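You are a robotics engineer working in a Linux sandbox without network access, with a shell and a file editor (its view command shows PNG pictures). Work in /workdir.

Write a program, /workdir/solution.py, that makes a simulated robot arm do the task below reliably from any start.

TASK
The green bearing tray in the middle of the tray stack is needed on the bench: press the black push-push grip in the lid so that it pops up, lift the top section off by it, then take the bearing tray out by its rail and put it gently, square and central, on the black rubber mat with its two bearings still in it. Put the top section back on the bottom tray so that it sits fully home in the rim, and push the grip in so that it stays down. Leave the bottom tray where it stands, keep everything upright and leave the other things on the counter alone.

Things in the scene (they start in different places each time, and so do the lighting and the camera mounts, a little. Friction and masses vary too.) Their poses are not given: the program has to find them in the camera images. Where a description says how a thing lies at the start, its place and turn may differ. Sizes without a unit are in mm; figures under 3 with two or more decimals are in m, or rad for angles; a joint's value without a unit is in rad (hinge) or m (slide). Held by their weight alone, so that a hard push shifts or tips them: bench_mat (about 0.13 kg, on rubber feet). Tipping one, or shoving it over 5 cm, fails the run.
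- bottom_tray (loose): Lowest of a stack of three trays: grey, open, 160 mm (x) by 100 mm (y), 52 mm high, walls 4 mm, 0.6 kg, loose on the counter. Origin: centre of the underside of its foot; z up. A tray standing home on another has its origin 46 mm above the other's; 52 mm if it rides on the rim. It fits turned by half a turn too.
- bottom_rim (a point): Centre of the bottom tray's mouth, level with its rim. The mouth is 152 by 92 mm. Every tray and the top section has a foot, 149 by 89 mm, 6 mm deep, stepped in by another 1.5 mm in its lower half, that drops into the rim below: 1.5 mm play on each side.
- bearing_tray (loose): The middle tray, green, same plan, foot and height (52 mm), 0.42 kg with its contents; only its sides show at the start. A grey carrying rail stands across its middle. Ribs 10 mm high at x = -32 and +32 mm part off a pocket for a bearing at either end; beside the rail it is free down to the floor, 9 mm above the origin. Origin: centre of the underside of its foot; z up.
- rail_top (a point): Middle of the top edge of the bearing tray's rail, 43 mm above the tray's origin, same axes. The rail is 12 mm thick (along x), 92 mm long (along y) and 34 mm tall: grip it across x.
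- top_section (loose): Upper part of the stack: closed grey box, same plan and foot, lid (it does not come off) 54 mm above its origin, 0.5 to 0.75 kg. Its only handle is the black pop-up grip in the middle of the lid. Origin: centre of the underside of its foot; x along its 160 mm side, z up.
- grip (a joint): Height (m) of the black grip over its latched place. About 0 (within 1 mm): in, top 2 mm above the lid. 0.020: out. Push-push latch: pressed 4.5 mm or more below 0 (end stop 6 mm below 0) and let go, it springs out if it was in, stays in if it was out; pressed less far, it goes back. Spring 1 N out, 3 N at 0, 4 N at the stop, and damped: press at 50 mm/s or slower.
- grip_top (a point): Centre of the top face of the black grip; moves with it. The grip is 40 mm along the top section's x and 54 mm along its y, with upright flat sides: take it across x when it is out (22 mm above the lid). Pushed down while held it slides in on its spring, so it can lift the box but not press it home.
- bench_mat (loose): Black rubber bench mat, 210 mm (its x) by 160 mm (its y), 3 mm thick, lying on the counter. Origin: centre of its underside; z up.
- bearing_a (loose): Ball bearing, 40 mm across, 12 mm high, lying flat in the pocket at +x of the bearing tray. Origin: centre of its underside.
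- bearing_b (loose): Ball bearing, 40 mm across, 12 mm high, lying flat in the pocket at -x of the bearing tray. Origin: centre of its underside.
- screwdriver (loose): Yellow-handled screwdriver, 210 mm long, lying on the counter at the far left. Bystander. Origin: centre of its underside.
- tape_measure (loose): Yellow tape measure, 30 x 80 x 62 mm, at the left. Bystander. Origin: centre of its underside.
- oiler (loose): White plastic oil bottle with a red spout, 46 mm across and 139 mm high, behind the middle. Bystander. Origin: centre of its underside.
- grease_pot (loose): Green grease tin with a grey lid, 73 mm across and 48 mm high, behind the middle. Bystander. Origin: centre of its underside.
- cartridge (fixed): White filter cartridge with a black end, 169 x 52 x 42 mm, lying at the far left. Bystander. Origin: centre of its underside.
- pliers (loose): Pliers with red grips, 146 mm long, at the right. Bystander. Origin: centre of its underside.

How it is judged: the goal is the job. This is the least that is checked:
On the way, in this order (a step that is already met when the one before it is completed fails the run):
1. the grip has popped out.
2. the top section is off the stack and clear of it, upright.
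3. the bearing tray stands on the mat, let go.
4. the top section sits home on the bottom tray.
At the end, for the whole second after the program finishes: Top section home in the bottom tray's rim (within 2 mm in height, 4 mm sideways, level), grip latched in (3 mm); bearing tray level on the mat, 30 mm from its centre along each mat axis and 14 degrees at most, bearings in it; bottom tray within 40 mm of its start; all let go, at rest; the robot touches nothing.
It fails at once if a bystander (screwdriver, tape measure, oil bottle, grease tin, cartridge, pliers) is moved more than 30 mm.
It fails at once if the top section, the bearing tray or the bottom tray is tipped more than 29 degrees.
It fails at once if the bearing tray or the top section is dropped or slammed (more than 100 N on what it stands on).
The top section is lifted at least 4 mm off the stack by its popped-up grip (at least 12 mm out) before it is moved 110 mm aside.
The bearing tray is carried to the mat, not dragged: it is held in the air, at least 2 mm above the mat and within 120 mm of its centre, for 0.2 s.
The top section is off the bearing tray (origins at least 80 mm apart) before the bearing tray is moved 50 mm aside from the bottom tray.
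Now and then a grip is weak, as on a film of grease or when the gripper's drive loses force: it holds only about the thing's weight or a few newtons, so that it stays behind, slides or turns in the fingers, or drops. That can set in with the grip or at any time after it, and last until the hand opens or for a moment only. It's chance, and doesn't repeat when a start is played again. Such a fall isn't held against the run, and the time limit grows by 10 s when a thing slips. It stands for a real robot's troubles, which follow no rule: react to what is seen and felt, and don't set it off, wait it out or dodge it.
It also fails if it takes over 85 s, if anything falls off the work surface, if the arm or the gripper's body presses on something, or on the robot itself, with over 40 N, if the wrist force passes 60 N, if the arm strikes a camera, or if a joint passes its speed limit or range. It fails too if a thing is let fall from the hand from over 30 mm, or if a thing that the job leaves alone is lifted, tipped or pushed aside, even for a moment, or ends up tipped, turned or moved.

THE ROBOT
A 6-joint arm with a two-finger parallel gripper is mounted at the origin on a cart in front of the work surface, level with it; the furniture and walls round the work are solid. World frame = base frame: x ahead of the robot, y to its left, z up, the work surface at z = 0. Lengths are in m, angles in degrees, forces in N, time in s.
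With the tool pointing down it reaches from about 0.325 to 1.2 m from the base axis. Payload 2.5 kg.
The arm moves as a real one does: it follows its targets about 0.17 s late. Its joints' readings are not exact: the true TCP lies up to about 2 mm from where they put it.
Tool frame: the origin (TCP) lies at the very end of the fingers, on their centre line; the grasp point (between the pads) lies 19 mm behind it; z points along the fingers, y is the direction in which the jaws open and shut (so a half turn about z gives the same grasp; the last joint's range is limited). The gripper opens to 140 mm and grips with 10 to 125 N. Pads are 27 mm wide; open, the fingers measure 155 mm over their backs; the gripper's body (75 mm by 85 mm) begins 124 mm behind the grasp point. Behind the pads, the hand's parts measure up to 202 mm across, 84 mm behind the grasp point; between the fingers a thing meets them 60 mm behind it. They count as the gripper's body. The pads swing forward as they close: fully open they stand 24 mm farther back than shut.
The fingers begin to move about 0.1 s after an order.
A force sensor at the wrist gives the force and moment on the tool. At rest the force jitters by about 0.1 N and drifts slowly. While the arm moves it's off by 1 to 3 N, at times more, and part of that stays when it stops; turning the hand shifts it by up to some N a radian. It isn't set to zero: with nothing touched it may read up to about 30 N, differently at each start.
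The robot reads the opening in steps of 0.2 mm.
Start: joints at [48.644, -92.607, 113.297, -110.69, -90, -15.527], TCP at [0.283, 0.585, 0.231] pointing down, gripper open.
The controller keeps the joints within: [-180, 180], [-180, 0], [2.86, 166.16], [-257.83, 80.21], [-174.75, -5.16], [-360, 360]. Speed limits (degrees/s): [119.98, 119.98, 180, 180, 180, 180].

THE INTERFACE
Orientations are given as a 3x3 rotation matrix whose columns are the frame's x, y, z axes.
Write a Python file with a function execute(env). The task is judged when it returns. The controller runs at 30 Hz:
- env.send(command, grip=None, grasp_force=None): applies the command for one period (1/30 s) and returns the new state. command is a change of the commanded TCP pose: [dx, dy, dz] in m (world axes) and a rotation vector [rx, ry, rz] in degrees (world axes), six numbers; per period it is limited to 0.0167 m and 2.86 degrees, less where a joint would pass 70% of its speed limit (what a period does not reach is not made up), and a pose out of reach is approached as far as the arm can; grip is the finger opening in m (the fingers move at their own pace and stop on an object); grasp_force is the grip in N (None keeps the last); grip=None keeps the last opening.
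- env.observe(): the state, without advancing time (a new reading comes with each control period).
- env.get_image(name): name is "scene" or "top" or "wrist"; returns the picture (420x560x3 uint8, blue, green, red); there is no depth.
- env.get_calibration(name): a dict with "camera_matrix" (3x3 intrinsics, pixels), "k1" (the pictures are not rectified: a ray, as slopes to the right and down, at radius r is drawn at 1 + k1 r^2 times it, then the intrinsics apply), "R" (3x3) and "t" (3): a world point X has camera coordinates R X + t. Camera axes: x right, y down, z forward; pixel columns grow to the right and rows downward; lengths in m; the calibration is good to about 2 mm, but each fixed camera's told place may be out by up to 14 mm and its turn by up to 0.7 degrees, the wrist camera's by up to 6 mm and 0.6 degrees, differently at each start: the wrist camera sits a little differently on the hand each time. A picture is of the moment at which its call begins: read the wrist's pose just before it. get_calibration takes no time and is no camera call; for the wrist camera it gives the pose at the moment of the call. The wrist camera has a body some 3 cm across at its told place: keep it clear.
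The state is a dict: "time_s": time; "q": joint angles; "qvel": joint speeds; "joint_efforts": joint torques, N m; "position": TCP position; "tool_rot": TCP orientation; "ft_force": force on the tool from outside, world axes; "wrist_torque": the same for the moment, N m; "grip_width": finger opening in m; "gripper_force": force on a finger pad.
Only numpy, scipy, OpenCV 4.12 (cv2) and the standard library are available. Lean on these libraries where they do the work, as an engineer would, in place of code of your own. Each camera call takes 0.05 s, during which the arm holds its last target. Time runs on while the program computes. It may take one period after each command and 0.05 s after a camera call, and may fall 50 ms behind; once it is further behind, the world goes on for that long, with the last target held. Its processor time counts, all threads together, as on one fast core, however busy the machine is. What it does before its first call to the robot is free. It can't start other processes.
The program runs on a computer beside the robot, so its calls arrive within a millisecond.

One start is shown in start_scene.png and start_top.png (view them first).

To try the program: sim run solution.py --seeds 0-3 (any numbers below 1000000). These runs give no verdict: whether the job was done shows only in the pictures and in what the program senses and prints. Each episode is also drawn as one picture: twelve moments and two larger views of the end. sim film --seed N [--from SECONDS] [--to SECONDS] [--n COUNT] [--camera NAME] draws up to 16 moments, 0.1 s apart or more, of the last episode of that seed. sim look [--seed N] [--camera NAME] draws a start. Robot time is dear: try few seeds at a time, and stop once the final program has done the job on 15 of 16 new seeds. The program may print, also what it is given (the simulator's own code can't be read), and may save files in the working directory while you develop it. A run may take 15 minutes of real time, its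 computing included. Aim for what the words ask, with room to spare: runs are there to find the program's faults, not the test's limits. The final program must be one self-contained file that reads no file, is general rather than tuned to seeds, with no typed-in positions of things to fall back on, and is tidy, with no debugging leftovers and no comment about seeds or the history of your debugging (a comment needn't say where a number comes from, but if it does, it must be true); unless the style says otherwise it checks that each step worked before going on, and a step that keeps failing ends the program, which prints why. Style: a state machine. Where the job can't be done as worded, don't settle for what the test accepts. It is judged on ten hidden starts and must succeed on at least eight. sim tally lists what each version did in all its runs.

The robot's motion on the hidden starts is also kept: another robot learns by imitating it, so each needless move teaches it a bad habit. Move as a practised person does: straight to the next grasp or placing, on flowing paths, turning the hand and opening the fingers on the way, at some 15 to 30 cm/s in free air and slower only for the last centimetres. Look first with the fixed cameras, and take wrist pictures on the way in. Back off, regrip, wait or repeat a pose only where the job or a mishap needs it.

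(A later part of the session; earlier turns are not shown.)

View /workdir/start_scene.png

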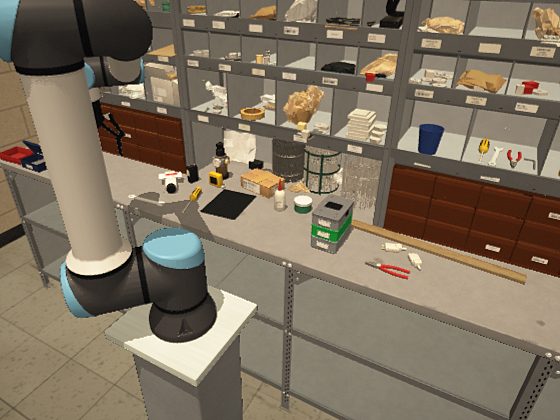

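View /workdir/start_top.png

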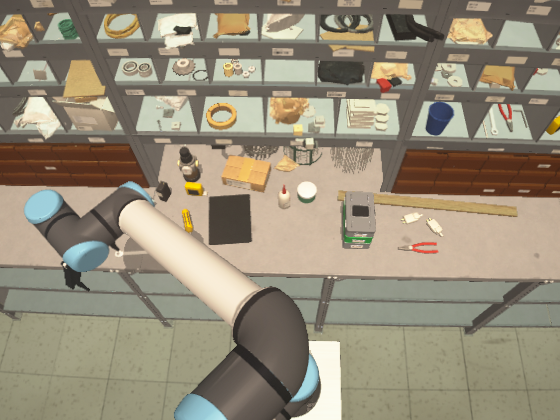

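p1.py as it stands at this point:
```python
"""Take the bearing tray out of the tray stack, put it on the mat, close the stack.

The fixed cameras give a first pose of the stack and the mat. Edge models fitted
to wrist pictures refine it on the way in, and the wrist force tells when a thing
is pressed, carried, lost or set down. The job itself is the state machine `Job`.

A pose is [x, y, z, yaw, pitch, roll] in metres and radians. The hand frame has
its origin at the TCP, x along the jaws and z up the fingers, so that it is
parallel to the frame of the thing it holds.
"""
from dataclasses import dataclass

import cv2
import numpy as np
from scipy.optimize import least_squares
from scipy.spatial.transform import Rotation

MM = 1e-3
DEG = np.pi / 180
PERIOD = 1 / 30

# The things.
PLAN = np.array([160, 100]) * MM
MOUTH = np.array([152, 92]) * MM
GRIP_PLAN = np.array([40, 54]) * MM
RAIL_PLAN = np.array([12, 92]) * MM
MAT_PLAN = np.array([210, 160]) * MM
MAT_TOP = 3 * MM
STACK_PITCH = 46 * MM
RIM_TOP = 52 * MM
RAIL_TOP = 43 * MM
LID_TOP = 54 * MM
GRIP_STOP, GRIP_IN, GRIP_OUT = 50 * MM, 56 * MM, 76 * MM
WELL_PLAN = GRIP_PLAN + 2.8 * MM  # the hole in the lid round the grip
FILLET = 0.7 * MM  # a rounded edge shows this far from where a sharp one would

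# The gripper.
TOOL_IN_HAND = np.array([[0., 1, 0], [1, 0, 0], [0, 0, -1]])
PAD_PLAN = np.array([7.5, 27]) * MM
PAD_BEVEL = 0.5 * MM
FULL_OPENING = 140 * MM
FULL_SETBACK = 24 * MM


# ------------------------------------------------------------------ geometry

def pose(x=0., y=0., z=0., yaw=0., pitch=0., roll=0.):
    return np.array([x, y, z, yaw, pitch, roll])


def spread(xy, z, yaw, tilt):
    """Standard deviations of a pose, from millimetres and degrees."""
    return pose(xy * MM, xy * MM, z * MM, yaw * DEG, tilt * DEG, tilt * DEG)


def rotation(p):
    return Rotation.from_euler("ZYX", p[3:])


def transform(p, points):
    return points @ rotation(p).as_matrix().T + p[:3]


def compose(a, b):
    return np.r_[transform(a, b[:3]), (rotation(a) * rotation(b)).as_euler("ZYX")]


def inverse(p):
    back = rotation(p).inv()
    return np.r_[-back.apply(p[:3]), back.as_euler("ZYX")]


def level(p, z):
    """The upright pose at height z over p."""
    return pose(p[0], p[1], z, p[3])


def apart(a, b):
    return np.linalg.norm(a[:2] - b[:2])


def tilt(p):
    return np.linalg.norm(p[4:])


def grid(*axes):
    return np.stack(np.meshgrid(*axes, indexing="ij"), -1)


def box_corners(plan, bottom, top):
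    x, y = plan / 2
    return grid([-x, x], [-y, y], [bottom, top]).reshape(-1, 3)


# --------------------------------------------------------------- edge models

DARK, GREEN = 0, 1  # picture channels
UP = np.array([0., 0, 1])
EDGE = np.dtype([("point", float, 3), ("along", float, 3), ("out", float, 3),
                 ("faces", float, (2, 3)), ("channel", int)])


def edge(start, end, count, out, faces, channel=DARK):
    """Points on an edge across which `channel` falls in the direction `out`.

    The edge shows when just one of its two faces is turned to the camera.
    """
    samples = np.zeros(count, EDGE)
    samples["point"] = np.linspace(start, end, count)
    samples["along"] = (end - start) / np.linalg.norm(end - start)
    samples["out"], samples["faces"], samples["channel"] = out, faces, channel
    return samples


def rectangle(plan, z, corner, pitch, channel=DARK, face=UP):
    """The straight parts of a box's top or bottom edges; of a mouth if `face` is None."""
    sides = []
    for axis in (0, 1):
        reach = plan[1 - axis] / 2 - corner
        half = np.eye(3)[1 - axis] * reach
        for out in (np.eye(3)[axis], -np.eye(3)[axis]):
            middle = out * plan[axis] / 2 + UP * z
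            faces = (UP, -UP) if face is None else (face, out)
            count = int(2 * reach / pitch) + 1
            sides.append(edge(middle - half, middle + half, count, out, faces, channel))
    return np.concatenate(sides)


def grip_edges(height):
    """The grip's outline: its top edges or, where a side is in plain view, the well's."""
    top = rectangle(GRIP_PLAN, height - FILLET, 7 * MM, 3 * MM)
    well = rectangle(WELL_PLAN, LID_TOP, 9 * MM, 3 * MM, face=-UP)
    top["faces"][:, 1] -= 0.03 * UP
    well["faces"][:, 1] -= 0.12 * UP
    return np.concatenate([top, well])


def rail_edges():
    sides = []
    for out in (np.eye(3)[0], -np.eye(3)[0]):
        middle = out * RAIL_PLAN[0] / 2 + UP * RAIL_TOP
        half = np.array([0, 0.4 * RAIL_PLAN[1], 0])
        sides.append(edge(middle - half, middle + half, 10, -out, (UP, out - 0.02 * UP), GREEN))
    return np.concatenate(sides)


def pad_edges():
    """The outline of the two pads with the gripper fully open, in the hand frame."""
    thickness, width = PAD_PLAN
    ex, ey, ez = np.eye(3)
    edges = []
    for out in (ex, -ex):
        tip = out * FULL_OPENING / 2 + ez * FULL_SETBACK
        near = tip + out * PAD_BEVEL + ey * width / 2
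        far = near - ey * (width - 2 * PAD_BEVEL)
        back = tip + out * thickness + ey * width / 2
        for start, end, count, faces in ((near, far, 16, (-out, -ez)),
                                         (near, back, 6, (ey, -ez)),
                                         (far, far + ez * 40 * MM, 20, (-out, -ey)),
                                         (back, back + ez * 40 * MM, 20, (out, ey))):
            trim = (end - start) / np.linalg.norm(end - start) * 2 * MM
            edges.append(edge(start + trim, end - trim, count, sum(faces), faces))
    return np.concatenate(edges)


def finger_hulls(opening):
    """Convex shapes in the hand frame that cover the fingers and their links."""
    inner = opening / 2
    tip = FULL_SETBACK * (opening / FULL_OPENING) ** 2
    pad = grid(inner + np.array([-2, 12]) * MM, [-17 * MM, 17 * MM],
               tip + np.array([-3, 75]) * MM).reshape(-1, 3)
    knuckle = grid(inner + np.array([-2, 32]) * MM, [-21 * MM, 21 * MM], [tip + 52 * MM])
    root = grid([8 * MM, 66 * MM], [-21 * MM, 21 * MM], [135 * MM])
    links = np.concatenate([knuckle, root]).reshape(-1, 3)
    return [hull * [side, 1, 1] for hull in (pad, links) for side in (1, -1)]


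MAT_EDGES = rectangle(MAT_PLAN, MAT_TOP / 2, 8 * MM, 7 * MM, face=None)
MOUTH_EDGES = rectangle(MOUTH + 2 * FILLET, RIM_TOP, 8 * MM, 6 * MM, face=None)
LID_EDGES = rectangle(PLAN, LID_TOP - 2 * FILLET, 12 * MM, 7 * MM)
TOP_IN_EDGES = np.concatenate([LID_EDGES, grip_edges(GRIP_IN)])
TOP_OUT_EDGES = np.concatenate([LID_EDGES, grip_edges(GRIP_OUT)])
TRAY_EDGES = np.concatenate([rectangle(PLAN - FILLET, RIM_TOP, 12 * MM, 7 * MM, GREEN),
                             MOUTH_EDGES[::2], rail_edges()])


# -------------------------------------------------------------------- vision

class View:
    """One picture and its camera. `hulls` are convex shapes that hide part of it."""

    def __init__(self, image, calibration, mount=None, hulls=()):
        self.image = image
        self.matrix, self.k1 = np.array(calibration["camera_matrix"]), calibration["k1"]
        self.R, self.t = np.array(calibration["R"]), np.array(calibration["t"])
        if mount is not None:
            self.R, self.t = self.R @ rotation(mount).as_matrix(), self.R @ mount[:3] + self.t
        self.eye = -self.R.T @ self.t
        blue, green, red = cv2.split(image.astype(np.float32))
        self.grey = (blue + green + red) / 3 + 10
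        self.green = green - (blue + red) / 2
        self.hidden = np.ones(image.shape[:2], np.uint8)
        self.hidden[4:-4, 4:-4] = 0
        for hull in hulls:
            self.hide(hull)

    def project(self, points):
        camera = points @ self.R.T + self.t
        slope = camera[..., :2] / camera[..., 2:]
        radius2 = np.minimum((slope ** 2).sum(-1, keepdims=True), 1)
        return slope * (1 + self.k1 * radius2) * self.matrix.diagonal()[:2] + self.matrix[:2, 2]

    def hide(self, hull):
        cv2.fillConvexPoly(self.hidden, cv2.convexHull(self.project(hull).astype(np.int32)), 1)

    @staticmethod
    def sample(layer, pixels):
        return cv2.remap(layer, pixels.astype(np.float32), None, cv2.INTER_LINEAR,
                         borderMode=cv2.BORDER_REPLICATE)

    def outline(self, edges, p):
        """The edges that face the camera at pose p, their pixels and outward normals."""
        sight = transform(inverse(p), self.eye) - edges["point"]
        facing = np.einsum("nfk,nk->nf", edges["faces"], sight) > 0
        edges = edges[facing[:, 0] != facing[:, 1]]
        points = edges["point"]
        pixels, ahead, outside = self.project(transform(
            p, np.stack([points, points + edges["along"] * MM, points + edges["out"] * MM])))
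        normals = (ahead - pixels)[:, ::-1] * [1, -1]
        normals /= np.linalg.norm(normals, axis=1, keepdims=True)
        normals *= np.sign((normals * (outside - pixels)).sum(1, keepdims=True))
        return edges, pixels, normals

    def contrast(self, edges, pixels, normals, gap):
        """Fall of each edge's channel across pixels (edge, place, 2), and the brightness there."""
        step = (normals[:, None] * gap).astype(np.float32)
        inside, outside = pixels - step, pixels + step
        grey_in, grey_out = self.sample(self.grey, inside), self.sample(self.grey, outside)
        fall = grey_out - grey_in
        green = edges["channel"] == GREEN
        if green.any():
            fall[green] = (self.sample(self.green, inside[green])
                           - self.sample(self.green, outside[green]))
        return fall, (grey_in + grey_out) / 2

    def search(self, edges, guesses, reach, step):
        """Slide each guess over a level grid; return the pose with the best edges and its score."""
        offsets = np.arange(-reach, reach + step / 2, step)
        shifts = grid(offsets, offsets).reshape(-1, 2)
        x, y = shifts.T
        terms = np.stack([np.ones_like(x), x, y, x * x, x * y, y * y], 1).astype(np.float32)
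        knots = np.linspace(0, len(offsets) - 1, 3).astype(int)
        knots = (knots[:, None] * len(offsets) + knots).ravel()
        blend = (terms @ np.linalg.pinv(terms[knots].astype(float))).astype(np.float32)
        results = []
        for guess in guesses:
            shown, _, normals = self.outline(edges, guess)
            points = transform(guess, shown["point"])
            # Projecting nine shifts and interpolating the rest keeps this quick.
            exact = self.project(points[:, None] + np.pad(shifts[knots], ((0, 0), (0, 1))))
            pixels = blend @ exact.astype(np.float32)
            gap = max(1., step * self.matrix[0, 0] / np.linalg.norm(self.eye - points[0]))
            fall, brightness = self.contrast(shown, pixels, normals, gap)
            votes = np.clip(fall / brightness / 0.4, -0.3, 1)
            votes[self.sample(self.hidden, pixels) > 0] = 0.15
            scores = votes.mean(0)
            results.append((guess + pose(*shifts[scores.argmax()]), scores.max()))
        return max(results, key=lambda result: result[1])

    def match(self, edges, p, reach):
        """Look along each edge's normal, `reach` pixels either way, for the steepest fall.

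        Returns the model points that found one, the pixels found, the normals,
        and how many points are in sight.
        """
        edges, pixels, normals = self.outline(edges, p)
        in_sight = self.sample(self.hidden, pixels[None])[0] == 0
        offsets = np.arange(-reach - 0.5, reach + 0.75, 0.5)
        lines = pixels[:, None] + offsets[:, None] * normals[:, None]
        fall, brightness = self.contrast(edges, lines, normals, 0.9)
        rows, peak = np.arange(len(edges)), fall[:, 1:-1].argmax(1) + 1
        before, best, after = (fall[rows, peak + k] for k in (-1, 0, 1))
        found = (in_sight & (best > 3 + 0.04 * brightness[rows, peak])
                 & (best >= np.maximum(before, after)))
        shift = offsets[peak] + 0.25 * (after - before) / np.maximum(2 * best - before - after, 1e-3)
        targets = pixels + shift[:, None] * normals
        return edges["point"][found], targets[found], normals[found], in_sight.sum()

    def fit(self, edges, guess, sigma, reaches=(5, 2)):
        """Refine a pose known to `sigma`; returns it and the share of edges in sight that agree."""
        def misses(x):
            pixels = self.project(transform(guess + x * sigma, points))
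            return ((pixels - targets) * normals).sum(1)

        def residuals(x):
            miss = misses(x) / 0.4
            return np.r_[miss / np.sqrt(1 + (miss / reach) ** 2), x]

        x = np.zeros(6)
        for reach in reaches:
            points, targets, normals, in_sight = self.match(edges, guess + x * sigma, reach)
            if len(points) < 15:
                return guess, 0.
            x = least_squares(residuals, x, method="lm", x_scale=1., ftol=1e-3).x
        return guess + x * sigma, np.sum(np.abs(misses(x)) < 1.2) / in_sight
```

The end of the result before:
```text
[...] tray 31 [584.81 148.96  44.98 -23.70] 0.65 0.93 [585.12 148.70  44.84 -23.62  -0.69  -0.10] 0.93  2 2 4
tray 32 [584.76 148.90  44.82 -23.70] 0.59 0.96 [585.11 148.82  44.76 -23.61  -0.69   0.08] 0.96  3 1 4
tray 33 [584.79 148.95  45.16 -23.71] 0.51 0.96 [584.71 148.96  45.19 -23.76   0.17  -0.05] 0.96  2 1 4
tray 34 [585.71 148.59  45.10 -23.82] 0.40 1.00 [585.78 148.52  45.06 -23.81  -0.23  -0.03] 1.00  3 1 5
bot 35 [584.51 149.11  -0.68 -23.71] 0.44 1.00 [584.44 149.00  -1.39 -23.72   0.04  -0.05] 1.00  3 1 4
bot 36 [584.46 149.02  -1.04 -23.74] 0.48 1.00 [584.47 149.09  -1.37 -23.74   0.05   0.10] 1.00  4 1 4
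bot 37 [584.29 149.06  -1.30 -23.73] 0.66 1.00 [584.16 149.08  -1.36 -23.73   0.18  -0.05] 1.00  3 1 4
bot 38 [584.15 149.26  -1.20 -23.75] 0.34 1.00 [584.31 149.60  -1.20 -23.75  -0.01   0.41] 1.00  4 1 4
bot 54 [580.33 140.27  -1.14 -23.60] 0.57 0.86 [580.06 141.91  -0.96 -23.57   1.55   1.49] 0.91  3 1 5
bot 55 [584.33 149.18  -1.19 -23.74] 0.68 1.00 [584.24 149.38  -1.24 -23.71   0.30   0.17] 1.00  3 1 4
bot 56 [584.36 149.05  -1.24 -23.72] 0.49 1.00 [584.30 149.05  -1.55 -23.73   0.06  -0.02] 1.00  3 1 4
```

```bash
cd /workdir; cat > p2.py <<'E'

    def measure(self, edges, guess, reaches=(5, 2)):
        """Fit a thing near its guess, taking it as upright unless it clearly leans."""
        leaning, share = self.fit(edges, guess, spread(5, 5, 3, 3), reaches)
        if tilt(leaning) > 2.5 * DEG:
            return leaning, share
        return self.fit(edges, level(leaning, leaning[2]), spread(3, 2, 2, 0.01), (3, 2))

    def plan_view(self, layer, z):
        """A layer of the picture as it falls on the cells of MAP at height z."""
        return self.sample(layer, self.project(MAP + UP * z))


CELL = 5 * MM
MAP = grid(np.arange(0.3, 0.8, CELL), np.arange(-0.55, 0.55, CELL), [0.])[:, :, 0]  # in easy reach
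GOOD_FIT = 0.55


def turned(p, reach, step):
    return [p + pose(yaw=turn * DEG) for turn in np.arange(-reach, reach + step / 2, step)]


def square_to(p, yaw):
    """The same symmetric thing, described by the half turn nearer to `yaw`."""
    return compose(p, pose(yaw=np.pi)) if np.cos(p[3] - yaw) < 0 else p


def densest(layer, size):
    """Where on MAP a square patch of `size` holds most of the layer."""
    cells = round(size / CELL)
    column, row = cv2.minMaxLoc(cv2.blur(layer, (cells, cells), borderType=cv2.BORDER_CONSTANT))[3]
    return MAP[row, column, :2]


def find_stack_and_mat(view):
    """Poses of the top section and the mat in a fixed camera's view, or None."""
    green = densest(view.plan_view(np.maximum(view.green - 25, 0), 1.5 * STACK_PITCH), PLAN[0])
    black = densest(view.plan_view(1 / view.grey, MAT_TOP), 0.8 * MAT_PLAN[1])
    found = []
    for edges, guess, reach in ((STACK_EDGES, pose(*green, 2 * STACK_PITCH), 0.14),
                                (MAT_EDGES, pose(*black), 0.08)):
        rough, _ = view.search(edges[::2], turned(guess, 90, 10), reach, 5 * MM)
        close, score = view.search(edges, turned(rough, 8, 2), 8 * MM, 2 * MM)
        if score < 0.45:
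            return None
        found.append(square_to(view.fit(edges, close, spread(4, 0.1, 2, 0.01), (2, 1))[0], 0))
    return found


def find_parking(view, stack, mat):
    """The free place for the top section that lies best between the stack and the mat."""
    blue, green, red = cv2.split(view.image.astype(np.float32))
    colour = np.ptp(view.image, axis=2) / view.grey
    taken = view.plan_view(colour, 20 * MM) > 0.4
    taken |= view.plan_view((red - np.maximum(blue, green)) / view.grey, SPOUT_HEIGHT) > 0.5
    # The counter's front edge is the long step from dark to bright nearest to the things.
    grey = np.log(view.plan_view(view.grey, 0))
    steps = np.median(grey[2:] - grey[:-2], axis=1)[MAP[1:-1, 0, 0] < min(stack[0], mat[0])]
    taken[:np.flatnonzero(steps > 0.6 * steps.max())[-1] + 2] = True

    def cells(points):
        return ((points[..., :2] - MAP[0, 0, :2]) / CELL)[..., ::-1]

    free = (~taken).astype(np.uint8)
    for p, plan in ((stack, PLAN), (mat, MAT_PLAN)):
        corners = cells(transform(p, box_corners(plan, 0, 0))).round().astype(np.int32)
        cv2.fillConvexPoly(free, cv2.convexHull(corners), 0)
    room = cv2.distanceTransform(free, cv2.DIST_L2, 5) * CELL
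    places = MAP[np.linalg.norm(MAP[..., :2] - (stack[:2] + mat[:2]) / 2, axis=2) < 0.15]
    footprint = transform(pose(yaw=stack[3]), grid(*np.linspace(-PLAN / 2, PLAN / 2, 7).T, [0]))
    clearance = view.sample(room, cells(places[:, None] + footprint.reshape(-1, 3))).min(1)
    way = (3 * np.linalg.norm(places[:, :2] - stack[:2], axis=1)
           + np.linalg.norm(places[:, :2] - mat[:2], axis=1))
    best = np.argmax(np.minimum(clearance, 45 * MM) - 0.02 * way)
    return pose(*places[best], stack[3]) if clearance[best] > 18 * MM else None


def find_fallen(view, edges, near, heights):
    """Search widely for a thing that may be shifted, turned and leaning."""
    guesses = [p for z in heights for p in turned(level(near, z), 48, 8)]
    best, _ = view.search(edges[::3], guesses, 0.1, 4 * MM)
    for step in (8, 4, 2):
        leans = grid(*[np.arange(-2, 3) * step * DEG] * 2).reshape(-1, 2)
        best, _ = view.search(edges[::2], [best + pose(0, 0, 0, 0, *lean) for lean in leans],
                              3 * step * MM, step / 3 * MM)
        guesses = [p for z in range(-2, 3)
                   for p in turned(best + pose(z=z * step * MM), step / 2, step / 2)]
        best, _ = view.search(edges[::2], guesses, 2 * step * MM, step / 3 * MM)
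    return view.measure(edges, best)


# -------------------------------------------------------------------- motion

FAST, BRISK, PRESS, SLOW, CREEP = 0.28, 0.2, 0.045, 0.022, 0.004  # m/s
ACCELERATION = 0.7  # m/s^2
TURN_RADIUS = 0.25  # m of travel that take as long as a radian of turning


class Arm:
    """Plays overlapping strokes of the hand and keeps the recent readings."""

    def __init__(self, env):
        self.env = env
        self.state = env.observe()
        self.command = self.hand
        self.steps = np.zeros((0, 6))  # changes of the command still to be sent
        self.opening, self.squeeze = None, None
        self.forces = deque([self.force], maxlen=24)

    @property
    def hand(self):
        state = self.env.observe()
        turn = Rotation.from_matrix(state["tool_rot"] @ TOOL_IN_HAND)
        return np.r_[state["position"], turn.as_euler("ZYX")]

    @property
    def goal(self):
        return self.command + self.steps.sum(0)

    @property
    def width(self):
        return self.state["grip_width"]

    @property
    def force(self):
        """Upward force on the hand, with the sensor's offset."""
        return self.state["ft_force"][2]

    @property
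    def usual_force(self):
        return np.median(self.forces)

    def shift(self, change, speed=BRISK, start=0):
        """Add a smooth stroke to whatever is planned, `start` periods from now."""
        length = max(np.linalg.norm(change[:3]), TURN_RADIUS * np.linalg.norm(change[3:]), 1e-6)
        ramp = min(speed / ACCELERATION, np.sqrt(length / ACCELERATION))
        cruise = max(length / speed, ramp)
        profile = np.convolve(np.ones(int(np.ceil(cruise / PERIOD))),
                              np.hanning(max(round(ramp / PERIOD), 3) + 2)[1:-1])
        end = start + len(profile)
        self.steps = np.pad(self.steps, ((0, max(0, end - len(self.steps))), (0, 0)))
        self.steps[start:end] += np.outer(profile / profile.sum(), change)

    def plan(self, goal, speed=BRISK, lead=0.):
        """Go on to `goal`, setting off when `lead` metres of the plan are left."""
        left = np.cumsum(np.linalg.norm(self.steps[::-1, :3], axis=1))
        self.shift(goal - self.goal, speed, start=int(np.sum(left > lead)))

    def plan_height(self, z, speed=BRISK, lead=0.):
        self.plan(at_height(self.goal, z), speed, lead)

    def tick(self):
        target = self.command + self.steps[:1].sum(0)
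        turn = (rotation(target) * rotation(self.command).inv()).as_rotvec(degrees=True)
        self.state = self.env.send(np.r_[target[:3] - self.command[:3], turn],
                                   self.opening, self.squeeze)
        self.command, self.steps = target, self.steps[1:]
        self.forces.append(self.force)

    def run(self, until=lambda: False, linger=0.4):
        """Play the plan, and `linger` seconds more, or up to `until()`; says if that came true."""
        for _ in range(len(self.steps) + round(linger / PERIOD)):
            if until():
                return True
            self.tick()
        return until()

    def brake(self):
        """Replace the plan by a quick, smooth stop."""
        self.steps = self.steps[:6] * np.linspace(0.85, 0.1, 6)[:len(self.steps), None]

    def touch(self, threshold, free_force):
        """Play the plan until the force rises; stop there. Returns the hand's pose, or None."""
        if not self.run(lambda: self.force - free_force > threshold):
            return None
        return self.stop_descent()

    def stop_descent(self):
        """Take back the part of the descent that the lagging arm has not yet made."""
        hand = self.hand
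        rise = max(hand[2] - self.command[2], 0)
        periods = int(rise / (8 * MM)) + 1
        self.steps = np.tile(pose(z=rise / periods), (periods, 1))
        return hand

    def open(self, opening):
        self.opening = opening
        self.run(lambda: self.width > opening - 8 * MM, linger=1.5)


# ------------------------------------------------------------------- the job

CLEARANCE = 20 * MM
PRESS_OPENING = 10 * MM
LOOK_HEIGHT = 0.21
MAX_VISITS = 6


@dataclass
class Thing:
    name: str
    edges: np.ndarray
    height: float  # of its highest part
    grasp_height: float = 0.  # of the TCP over its origin
    handle: float = 0.  # thickness between the pads
    opening: float = 0.
    squeeze: float = 0.
    pose: np.ndarray = None
    known: bool = True  # false once a mishap may have moved it

    @property
    def grasp(self):
        return compose(self.pose, pose(z=self.grasp_height))

    @property
    def summit(self):
        return self.pose[2] + self.height


class GiveUp(Exception):
    """The job cannot be finished."""


class Slipped(Exception):
    """The thing being carried is no longer safely in the hand."""


class Job:
    """The state machine. Each state is a method that returns the next state, or None at the end.

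    survey > pop_grip > grasp_top > park_top > grasp_tray > place_tray
           > grasp_top > seat_top > latch_grip
    A mishap leads to find_top, find_tray or find_bottom and from there back into this order.
    """

    def __init__(self, env):
        self.env = env
        self.arm = Arm(env)
        self.top = Thing("top section", TOP_OUT_EDGES, GRIP_OUT, grasp_height=LID_TOP + 4 * MM,
                         handle=GRIP_PLAN[0], opening=66 * MM, squeeze=50)
        self.tray = Thing("bearing tray", TRAY_EDGES, RIM_TOP, grasp_height=17 * MM,
                          handle=RAIL_PLAN[0], opening=34 * MM, squeeze=35)
        self.bottom = Thing("bottom tray", MOUTH_EDGES, RIM_TOP)
        self.mat = None
        self.parking = None
        self.mount = pose()  # where the wrist camera, as told, sees the hand frame
        self.counter = 0.  # height of the counter as the arm reads it
        self.held, self.in_hand = None, None
        self.empty_force = None
        self.tray_placed = False

    def run(self):
        state, visits = self.survey, Counter()
        while state:
            visits[state.__name__] += 1
            if visits[state.__name__] > MAX_VISITS:
                raise GiveUp(f"{state.__name__} keeps failing")
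            try:
                state = state()
            except Slipped as slip:
                state = self.after_slip(slip)

    def note(self, text):
        print(f"{self.arm.state['time_s']:.1f} s: {text}")

    # States of the job.

    def survey(self):
        """Find the things with a fixed camera, and the wrist camera's mount from the pads."""
        for camera in ("top", "scene"):
            view = View(self.env.get_image(camera), self.env.get_calibration(camera))
            found = find_stack_and_mat(view)
            self.parking = find_parking(view, *found) if found else None
            if self.parking is not None:
                break
        else:
            self.note("cannot make out the stack, the mat and a free place between them")
            return self.survey
        self.top.pose, self.mat = found

        view, hand = self.picture(mask_hand=False)
        guesses = [hand + pose(z=z * MM) for z in range(-6, 7, 3)]
        rough, _ = view.search(PAD_EDGES, guesses, 10 * MM, MM)
        seen, share = view.fit(PAD_EDGES, rough, spread(4, 4, 0.5, 0.5), (5, 2, 2))
        if share < GOOD_FIT:
            self.note("cannot make out the finger pads")
            return self.survey
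        self.mount = compose(inverse(hand), seen)
        return self.reach_stack

    def reach_stack(self):
        """Fly to the grip, sharpening the stack's pose with two wrist pictures."""
        arm, top = self.arm, self.top
        surveyed = top.pose
        arm.opening = 90 * MM
        arm.plan(level(top.pose, top.pose[2] + GRIP_IN + 55 * MM), FAST)
        arm.plan_height(top.pose[2] + GRIP_IN + 12 * MM, 0.1, lead=25 * MM)
        for distance, reach, turn in ((70 * MM, 40 * MM, 4), (25 * MM, 6 * MM, 0)):
            arm.run(lambda: apart(arm.hand, top.pose) < distance)
            view, _ = self.picture()
            rough, _ = view.search(TOP_IN_EDGES, turned(top.pose, turn, 4), reach, 2 * MM)
            seen, share = view.fit(TOP_IN_EDGES, rough, spread(3, 1, 3, 0.01))
            if share > GOOD_FIT:
                arm.shift(level(seen - top.pose, 0))
                top.pose = level(seen, seen[2])
        if top.pose is surveyed:
            self.note("the wrist camera does not find the grip")
            return self.reach_stack
        # The fixed camera is out by about as much at the other places.
        error = pose(*(top.pose - surveyed)[:2])
        self.mat, self.parking = self.mat + error, self.parking + error
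        self.parking[3] = top.pose[3]
        return self.pop_grip

    def pop_grip(self):
        """Press the grip to its stop, then open the fingers so that it rises between them."""
        arm, top = self.arm, self.top
        if not self.press_grip(GRIP_IN):
            return self.find_top
        if self.bottom.pose is None:
            self.counter = top.pose[2] - 2 * STACK_PITCH
            self.bottom.pose = level(top.pose, self.counter)
            self.tray.pose = level(top.pose, self.counter + STACK_PITCH)
        arm.plan(top.grasp, PRESS)
        arm.run(linger=0)
        arm.open(top.opening)
        for _ in range(4):
            arm.run(linger=0.15)
            if self.grip_is_out(self.picture()[0]):
                return self.grasp_top
        self.note("the grip has not popped out")
        return self.find_top

    def grasp_top(self):
        if self.tray_placed and not self.bottom.known and not self.top_covers_bottom():
            return self.find_bottom
        if not self.take(self.top):
            return self.find_top
        return self.seat_top if self.tray_placed and self.bottom.known else self.park_top

    def park_top(self):
        """Stand the top section on the free counter beside the stack."""
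        under = self.bottom if self.tray_placed else self.tray
        target = level(self.parking, self.counter)
        self.carry(target, under.summit + CLEARANCE, lead=25 * MM)
        self.set_down(target, SLOW)
        self.release()
        if abs(self.top.pose[2] - self.counter) > 4 * MM:
            self.note("the top section did not land on the counter as expected")
            return self.find_top
        return self.grasp_top if self.tray_placed else self.grasp_tray

    def grasp_tray(self):
        return self.place_tray if self.take(self.tray) else self.find_tray

    def place_tray(self):
        """Carry the tray over the parked top section and put it on the middle of the mat."""
        arm, tray = self.arm, self.tray
        target = level(self.mat, self.counter + MAT_TOP)
        over_mat = apart(tray.pose, target) < 40 * MM
        view = self.carry(target, (target[2] if over_mat else self.top.summit) + CLEARANCE,
                          lead=25 * MM)
        self.see_mat(view)
        aimed, target = target, level(self.mat, target[2])
        arm.shift(target - aimed)
        self.set_down(target, CREEP)
        self.release()

        clear = self.top.summit + CLEARANCE
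        arm.plan_height(clear)
        arm.run(lambda: arm.command[2] > clear - 30 * MM)
        view, _ = self.picture()
        self.see_mat(view)
        if self.see(tray, view) and self.tray_is_on_mat():
            self.tray_placed = True
            return self.grasp_top
        self.note("the bearing tray is not seen square on the mat")
        return self.find_tray

    def seat_top(self):
        """Lower the top section's foot into the bottom tray's rim."""
        home = self.bottom.pose + pose(z=STACK_PITCH)
        self.carry(home, self.bottom.summit + CLEARANCE, lead=4 * MM, slow_from=9 * MM)
        self.set_down(home, SLOW)
        if self.top.pose[2] > home[2] + 1.3 * MM:
            self.note("the top section rides on the rim")
            self.coax_home(home)
        self.release()
        return self.latch_grip

    def latch_grip(self):
        """Push the grip in; the height of its stop shows whether the top section is home."""
        arm, top = self.arm, self.top
        arm.plan(compose(top.pose, pose(z=GRIP_OUT + 6 * MM)))
        arm.run(lambda: arm.hand[2] > top.summit - 2 * MM)
        if not self.press_grip(GRIP_OUT):
            return self.find_top
        arm.plan_height(top.pose[2] + GRIP_IN, PRESS)
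        arm.plan_height(top.summit + 30 * MM, lead=2 * MM)
        arm.run(lambda: arm.hand[2] > top.pose[2] + GRIP_IN)
        arm.opening = top.opening
        arm.run(linger=0.25)
        if not self.top_is_home():
            self.note("the top section is not home")
            self.bottom.known = False
            return self.find_top
        if self.grip_is_out(self.picture()[0]):
            self.note("the grip has not stayed in")
            return self.latch_grip
        return None

    # States after a mishap.

    def after_slip(self, slip):
        thing = self.held
        self.note(f"the {thing.name} {slip}")
        self.arm.brake()
        self.release()
        return self.find_top if thing is self.top else self.find_tray

    def find_top(self):
        top = self.top
        view = self.find(top, (TOP_OUT_EDGES, TOP_IN_EDGES), 2 * STACK_PITCH)
        out = self.grip_is_out(view)
        if self.tray_placed and self.bottom.known and self.top_is_home():
            return self.latch_grip if out else None
        if not self.tray_placed and self.top_is_out_of_the_way():
            top.known = out
            return self.grasp_tray
        if out:
            return self.grasp_top
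        self.arm.plan(compose(top.pose, pose(z=GRIP_OUT + 6 * MM)))
        return self.pop_grip

    def find_tray(self):
        self.see_mat(self.find(self.tray, (TRAY_EDGES,), GRIP_OUT))
        self.tray_placed = self.tray_is_on_mat()
        return self.grasp_top if self.tray_placed else self.grasp_tray

    def find_bottom(self):
        self.find(self.bottom, (MOUTH_EDGES,), 0)
        self.bottom.pose = level(self.bottom.pose, self.counter)
        return self.grasp_top

    # Looking.

    def picture(self, mask_hand=True):
        """A wrist view, corrected for the camera's mount, and the hand's pose in it."""
        hand = self.arm.hand
        calibration = self.env.get_calibration("wrist")
        hulls = [transform(hand, hull) for hull in finger_hulls(self.arm.width) if mask_hand]
        mount = compose(compose(hand, self.mount), inverse(hand))
        return View(self.env.get_image("wrist"), calibration, mount, hulls), hand

    def see(self, thing, view):
        """Refine the pose of a thing if it is about where it should be."""
        seen, share = view.measure(thing.edges, thing.pose)
        if share > GOOD_FIT:
            felt_height_holds = abs(seen[2] - thing.pose[2]) < 2 * MM
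            thing.pose = at_height(seen, thing.pose[2]) if felt_height_holds else seen
        return share > GOOD_FIT

    def see_mat(self, view):
        view.hide(transform(self.tray.pose, box_corners(PLAN + 6 * MM, 0, RIM_TOP)))
        guess = level(self.mat, self.counter)
        rough, _ = view.search(MAT_EDGES, turned(guess, 2, 2), 20 * MM, 2 * MM)
        seen, share = view.fit(MAT_EDGES, rough, spread(3, 0.3, 2, 0.01))
        if share > GOOD_FIT:
            self.mat = level(seen, self.counter)

    def see_in_hand(self):
        """Look how the held thing sits in the fingers; returns the view."""
        thing = self.held
        view, hand = self.picture()
        expected = compose(hand, self.in_hand)
        seen, share = view.measure(thing.edges, expected)
        if share < 0.7:
            guesses = [expected + pose(z=-z * MM) for z in range(0, 25, 3)]
            rough, _ = view.search(thing.edges, guesses, 6 * MM, 1.5 * MM)
            seen, share = max((seen, share), view.measure(thing.edges, rough, (8, 4, 2)),
                              key=lambda fit: fit[1])
        if share > GOOD_FIT:
            if abs(seen[2] - expected[2]) < 1.5 * MM:
                seen[2] = expected[2]
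            else:
                self.note(f"the {thing.name} has slid {(expected[2] - seen[2]) / MM:.0f} mm")
            self.in_hand = compose(inverse(hand), seen)
        thing.pose = compose(hand, self.in_hand)
        return view

    def find(self, thing, models, highest):
        """Look down on where a thing was last and find it afresh; returns the view."""
        arm, last = self.arm, thing.pose
        arm.plan_height(LOOK_HEIGHT)
        arm.plan(level(last, LOOK_HEIGHT), FAST, lead=30 * MM)
        arm.run(lambda: arm.hand[2] > LOOK_HEIGHT - 60 * MM)
        arm.opening = FULL_OPENING
        arm.run(linger=0.3)
        view, _ = self.picture()
        heights = self.counter + np.arange(0, highest + 20 * MM, 24 * MM)
        seen, share = max((find_fallen(view, edges, last, heights) for edges in models),
                          key=lambda fit: fit[1])
        if share < GOOD_FIT or tilt(seen) > 29 * DEG:
            raise GiveUp(f"the {thing.name} is not found standing upright")
        thing.pose, thing.known = square_to(seen, 0), True
        return view

    def grip_is_out(self, view):
        score_in, score_out = (view.search(grip_edges(height), [self.top.pose], 2 * MM, MM / 2)[1]
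                               for height in (GRIP_IN, GRIP_OUT))
        return score_out > score_in

    def top_covers_bottom(self):
        return self.top.pose[2] > self.counter + 10 * MM

    def top_is_home(self):
        return (apart(self.top.pose, self.bottom.pose) < 4 * MM
                and abs(self.top.pose[2] - self.counter - STACK_PITCH) < MM)

    def top_is_out_of_the_way(self):
        return (apart(self.top.pose, self.parking) < 20 * MM and tilt(self.top.pose) < 2 * DEG
                and not self.top_covers_bottom())

    def tray_is_on_mat(self):
        tray = self.tray.pose
        return (apart(tray, self.mat) < 10 * MM and abs(tray[3] - self.mat[3]) < 4 * DEG
                and abs(tray[2] - self.counter - MAT_TOP) < 4 * MM and tilt(tray) < 4 * DEG)

    # Handling.

    def press_grip(self, height):
        """From just above the grip, `height` over its origin, push it to its end stop."""
        arm, top = self.arm, self.top
        free_force = arm.usual_force
        arm.opening, arm.squeeze = PRESS_OPENING, 20
        arm.plan(compose(top.pose, pose(z=GRIP_STOP + 2 * MM)), PRESS, lead=2 * MM)
        arm.plan(compose(top.pose, pose(z=GRIP_STOP - 6 * MM)), 1.5 * CREEP, lead=MM)
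        hand = arm.touch(6.5, free_force)
        if hand is None:
            self.note("the grip's end stop was not felt")
            return False
        top.pose = at_height(top.pose, compose(hand, pose(z=-GRIP_STOP))[2])
        return True

    def take(self, thing):
        """Go to a thing's handle, checking its pose on the way, and close on it."""
        arm = self.arm
        if not thing.known:
            return False
        arm.opening = thing.opening
        if np.linalg.norm((thing.grasp - arm.goal)[:3]) > 3 * MM and not self.reach(thing):
            return False
        self.empty_force = np.median(list(arm.forces)[-5:])
        arm.opening, arm.squeeze = 0., thing.squeeze
        firm = arm.run(lambda: arm.state["gripper_force"] > 0.8 * thing.squeeze, linger=0.8)
        if not firm or abs(arm.width - thing.handle) > 6 * MM:
            self.note(f"no firm hold on the {thing.name}")
            arm.open(thing.opening)
            return False
        self.held, self.in_hand = thing, compose(inverse(arm.hand), thing.pose)
        return True

    def reach(self, thing):
        """Bring the open fingers up, over and down round a thing's handle."""
        arm = self.arm
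        above = compose(thing.pose, pose(z=thing.height + CLEARANCE))
        if arm.goal[2] < above[2] - MM:
            arm.plan_height(above[2])
        arm.plan(above, FAST, lead=25 * MM)
        arm.plan(thing.grasp, lead=10 * MM)
        arm.run(lambda: apart(arm.hand, above) < 25 * MM)
        if not self.see(thing, self.picture()[0]):
            self.note(f"the {thing.name} is not where it was")
            arm.brake()
            return False
        arm.shift(thing.grasp - arm.goal)
        free_force = arm.usual_force
        arm.run(lambda: arm.force - free_force > 8 or arm.hand[2] < thing.grasp[2] + 2.5 * MM)
        if arm.force - free_force > 8:
            self.note(f"the fingers met something on the way to the {thing.name}")
            arm.stop_descent()
            return False
        return True

    def run_loaded(self, until):
        """Like Arm.run, but follows the held thing and raises Slipped if it leaves the fingers."""
        def check():
            if self.arm.width < self.held.handle - 7 * MM:
                self.top.known = self.tray.known = self.bottom.known = False
                raise Slipped("has slipped out of the fingers")
            self.held.pose = compose(self.arm.hand, self.in_hand)
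            return until()

        return self.arm.run(check)

    def carry(self, target, height, lead, slow_from=5 * MM):
        """Lift the held thing to `height` and bring it over `target`, already sinking.

        Returns a wrist view from there.
        """
        arm, start = self.arm, self.arm.hand
        end = compose(target, inverse(self.in_hand))
        rise = max(height - self.held.pose[2], CLEARANCE)
        arm.plan_height(start[2] + rise)
        arm.plan(at_height(end, start[2] + rise), FAST, lead=0.3 * rise)
        arm.plan_height(end[2] + slow_from, lead=lead)

        self.run_loaded(lambda: arm.hand[2] > start[2] + 7 * MM)
        if self.empty_force - np.mean(list(arm.forces)[-2:]) < 2:
            raise Slipped("stays behind")
        self.run_loaded(lambda: apart(arm.hand, end) < 15 * MM)
        view = self.see_in_hand()
        arm.shift(compose(target, inverse(self.in_hand)) - end)
        return view

    def set_down(self, target, landing_speed):
        """Finish the descent, steering against the arm's sag, until the weight is taken."""
        arm = self.arm
        end = compose(target, inverse(self.in_hand))
        arm.plan_height(end[2] + 1.5 * MM, SLOW, lead=MM)
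        arm.plan_height(end[2] - 4 * MM, landing_speed, lead=MM / 2)
        loaded_force = arm.usual_force

        def landed():
            error = end - arm.hand
            if error[2] < -15 * MM:
                return arm.force - loaded_force > 4.5
            arm.steps[:1, :2] += 0.12 * np.clip(error[:2], -MM, MM)
            return arm.force - loaded_force > 2.2

        if not self.run_loaded(landed):
            raise Slipped("was not felt to land")
        arm.stop_descent()

    def coax_home(self, home):
        """Circle the top section on the rim until it drops in and hangs on the grip again."""
        arm = self.arm
        arm.plan(compose(home + pose(z=1.5 * MM), inverse(self.in_hand)), SLOW)
        arm.run(linger=0.25)
        phase = np.linspace(0, 1, 90)
        spiral = 4.5 * MM * phase * np.exp(6j * np.pi * phase)
        arm.steps = np.array([pose(step.real, step.imag) for step in np.diff(spiral)])
        if self.run_loaded(lambda: self.empty_force - max(list(arm.forces)[-3:]) > 4):
            arm.steps = arm.steps[:0]
            arm.plan(arm.hand - pose(z=2 * MM), SLOW)
            self.run_loaded(lambda: False)
            self.top.pose[2] = home[2]

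    def release(self):
        self.arm.open(self.held.opening)
        self.held = None


def execute(env):
    job = Job(env)
    try:
        job.run()
        job.note("done: bearing tray on the mat, top section home, grip latched")
    except GiveUp as reason:
        job.note(f"giving up: {reason}")
E
python3 - <<'E'
s=open('p1.py').read()
s=s.replace("from dataclasses","from collections import Counter, deque\nfrom dataclasses")
s=s.replace('''def apart(''','''def at_height(p, z):
    return np.r_[p[:2], z, p[3:]]


def apart(''')
s=s.replace("WELL_PLAN =","SPOUT_HEIGHT = 120 * MM  # middle of the oil bottle's red spout\nWELL_PLAN =")
s=s.replace("TRAY_EDGES =","""STACK_EDGES = np.concatenate([TOP_IN_EDGES, band_edges()])
TRAY_EDGES =""").replace("MAT_EDGES =","PAD_EDGES = pad_edges()\nMAT_EDGES =")
s=s.replace("def pad_edges",'''def band_edges():
    """The borders of the green band round the stack, in the top section's frame."""
    borders = []
    for z, out in ((RIM_TOP - STACK_PITCH, UP), (RIM_TOP - 2 * STACK_PITCH, -UP)):
        border = rectangle(PLAN, z, 10 * MM, 8 * MM, GREEN, face=0 * UP)
        border["faces"][:, 1] -= 0.2 * UP
        border["out"] = out
        borders.append(border)
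    return np.concatenate(borders)


def pad_edges''')
open('solution.py','w').write(s+open('p2.py').read())
E
cat > t3.py <<'E'
from solution import *
import pickle,glob,time
np.set_printoptions(suppress=True,precision=1,linewidth=200,floatmode='fixed')
U=np.array([1e3]*3+[1/DEG]*3)
S=View.search
def se(self,*a):
    r=S(self,*a);print('%.2f'%r[1],end=' ');return r
View.search=se
out=[]
for f in sorted(glob.glob('d/start*')):
    d=pickle.load(open(f,'rb'))
    for n in('top','scene'):
        t=time.time();v=View(d[n][1],d[n][0]);r=find_stack_and_mat(v)
        if not r: print(n,None);continue
        p=find_parking(v,*r);print(n,[(k*U)[[0,1,3]] for k in (*r,p) if k is not None],'%.2f'%(time.time()-t))
        if n=='top':
            im=cv2.resize(v.image,None,fx=3,fy=3)
            for E,k in((STACK_EDGES,r[0]),(MAT_EDGES,r[1]),(rectangle(PLAN,0,0,.01,face=None),p)):
                for u in v.outline(E,k)[1]: cv2.circle(im,tuple(((u+.5)*3).astype(int)),1,(0,0,255),-1)
            out.append(im[450:870,500:1300])
cv2.imwrite('T.png',np.vstack([np.hstack(out[i:i+2]) for i in range(0,8,2)]))
E
python3 t3.py
```

View /workdir/T.png

```text
0.51 0.45 top None
0.76 0.77 0.97 1.00 scene [array([593.5, 147.2, -24.7]), array([ 506.5, -198.5,    3.1]), array([525.0,  20.0, -24.7])] 0.19
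0.46 0.45 top None
0.82 0.85 1.00 1.00 scene [array([ 545.9, -187.5,   10.0]), array([574.4, 223.7,  -2.0]), array([520.0, -25.0,  10.0])] 0.20
0.47 0.45 0.75 0.81 top [array([689.8, 364.2,  38.1]), array([513.4, 238.1,  -5.9])] 0.18
Traceback (most recent call last):
  File "/workdir/t3.py", line 19, in <module>
    for u in v.outline(E,k)[1]: cv2.circle(im,tuple(((u+.5)*3).astype(int)),1,(0,0,255),-1)
             ~~~~~~~~~^^^^^
  File "/workdir/solution.py", line 242, in outline
    sight = transform(inverse(p), self.eye) - edges["point"]
                      ~~~~~~~^^^
  File "/workdir/solution.py", line 71, in inverse
    back = rotation(p).inv()
           ~~~~~~~~^^^
  File "/workdir/solution.py", line 59, in rotation
    return Rotation.from_euler("ZYX", p[3:])
                                      ~^^^^
TypeError: 'NoneType' object is not subscriptable
```

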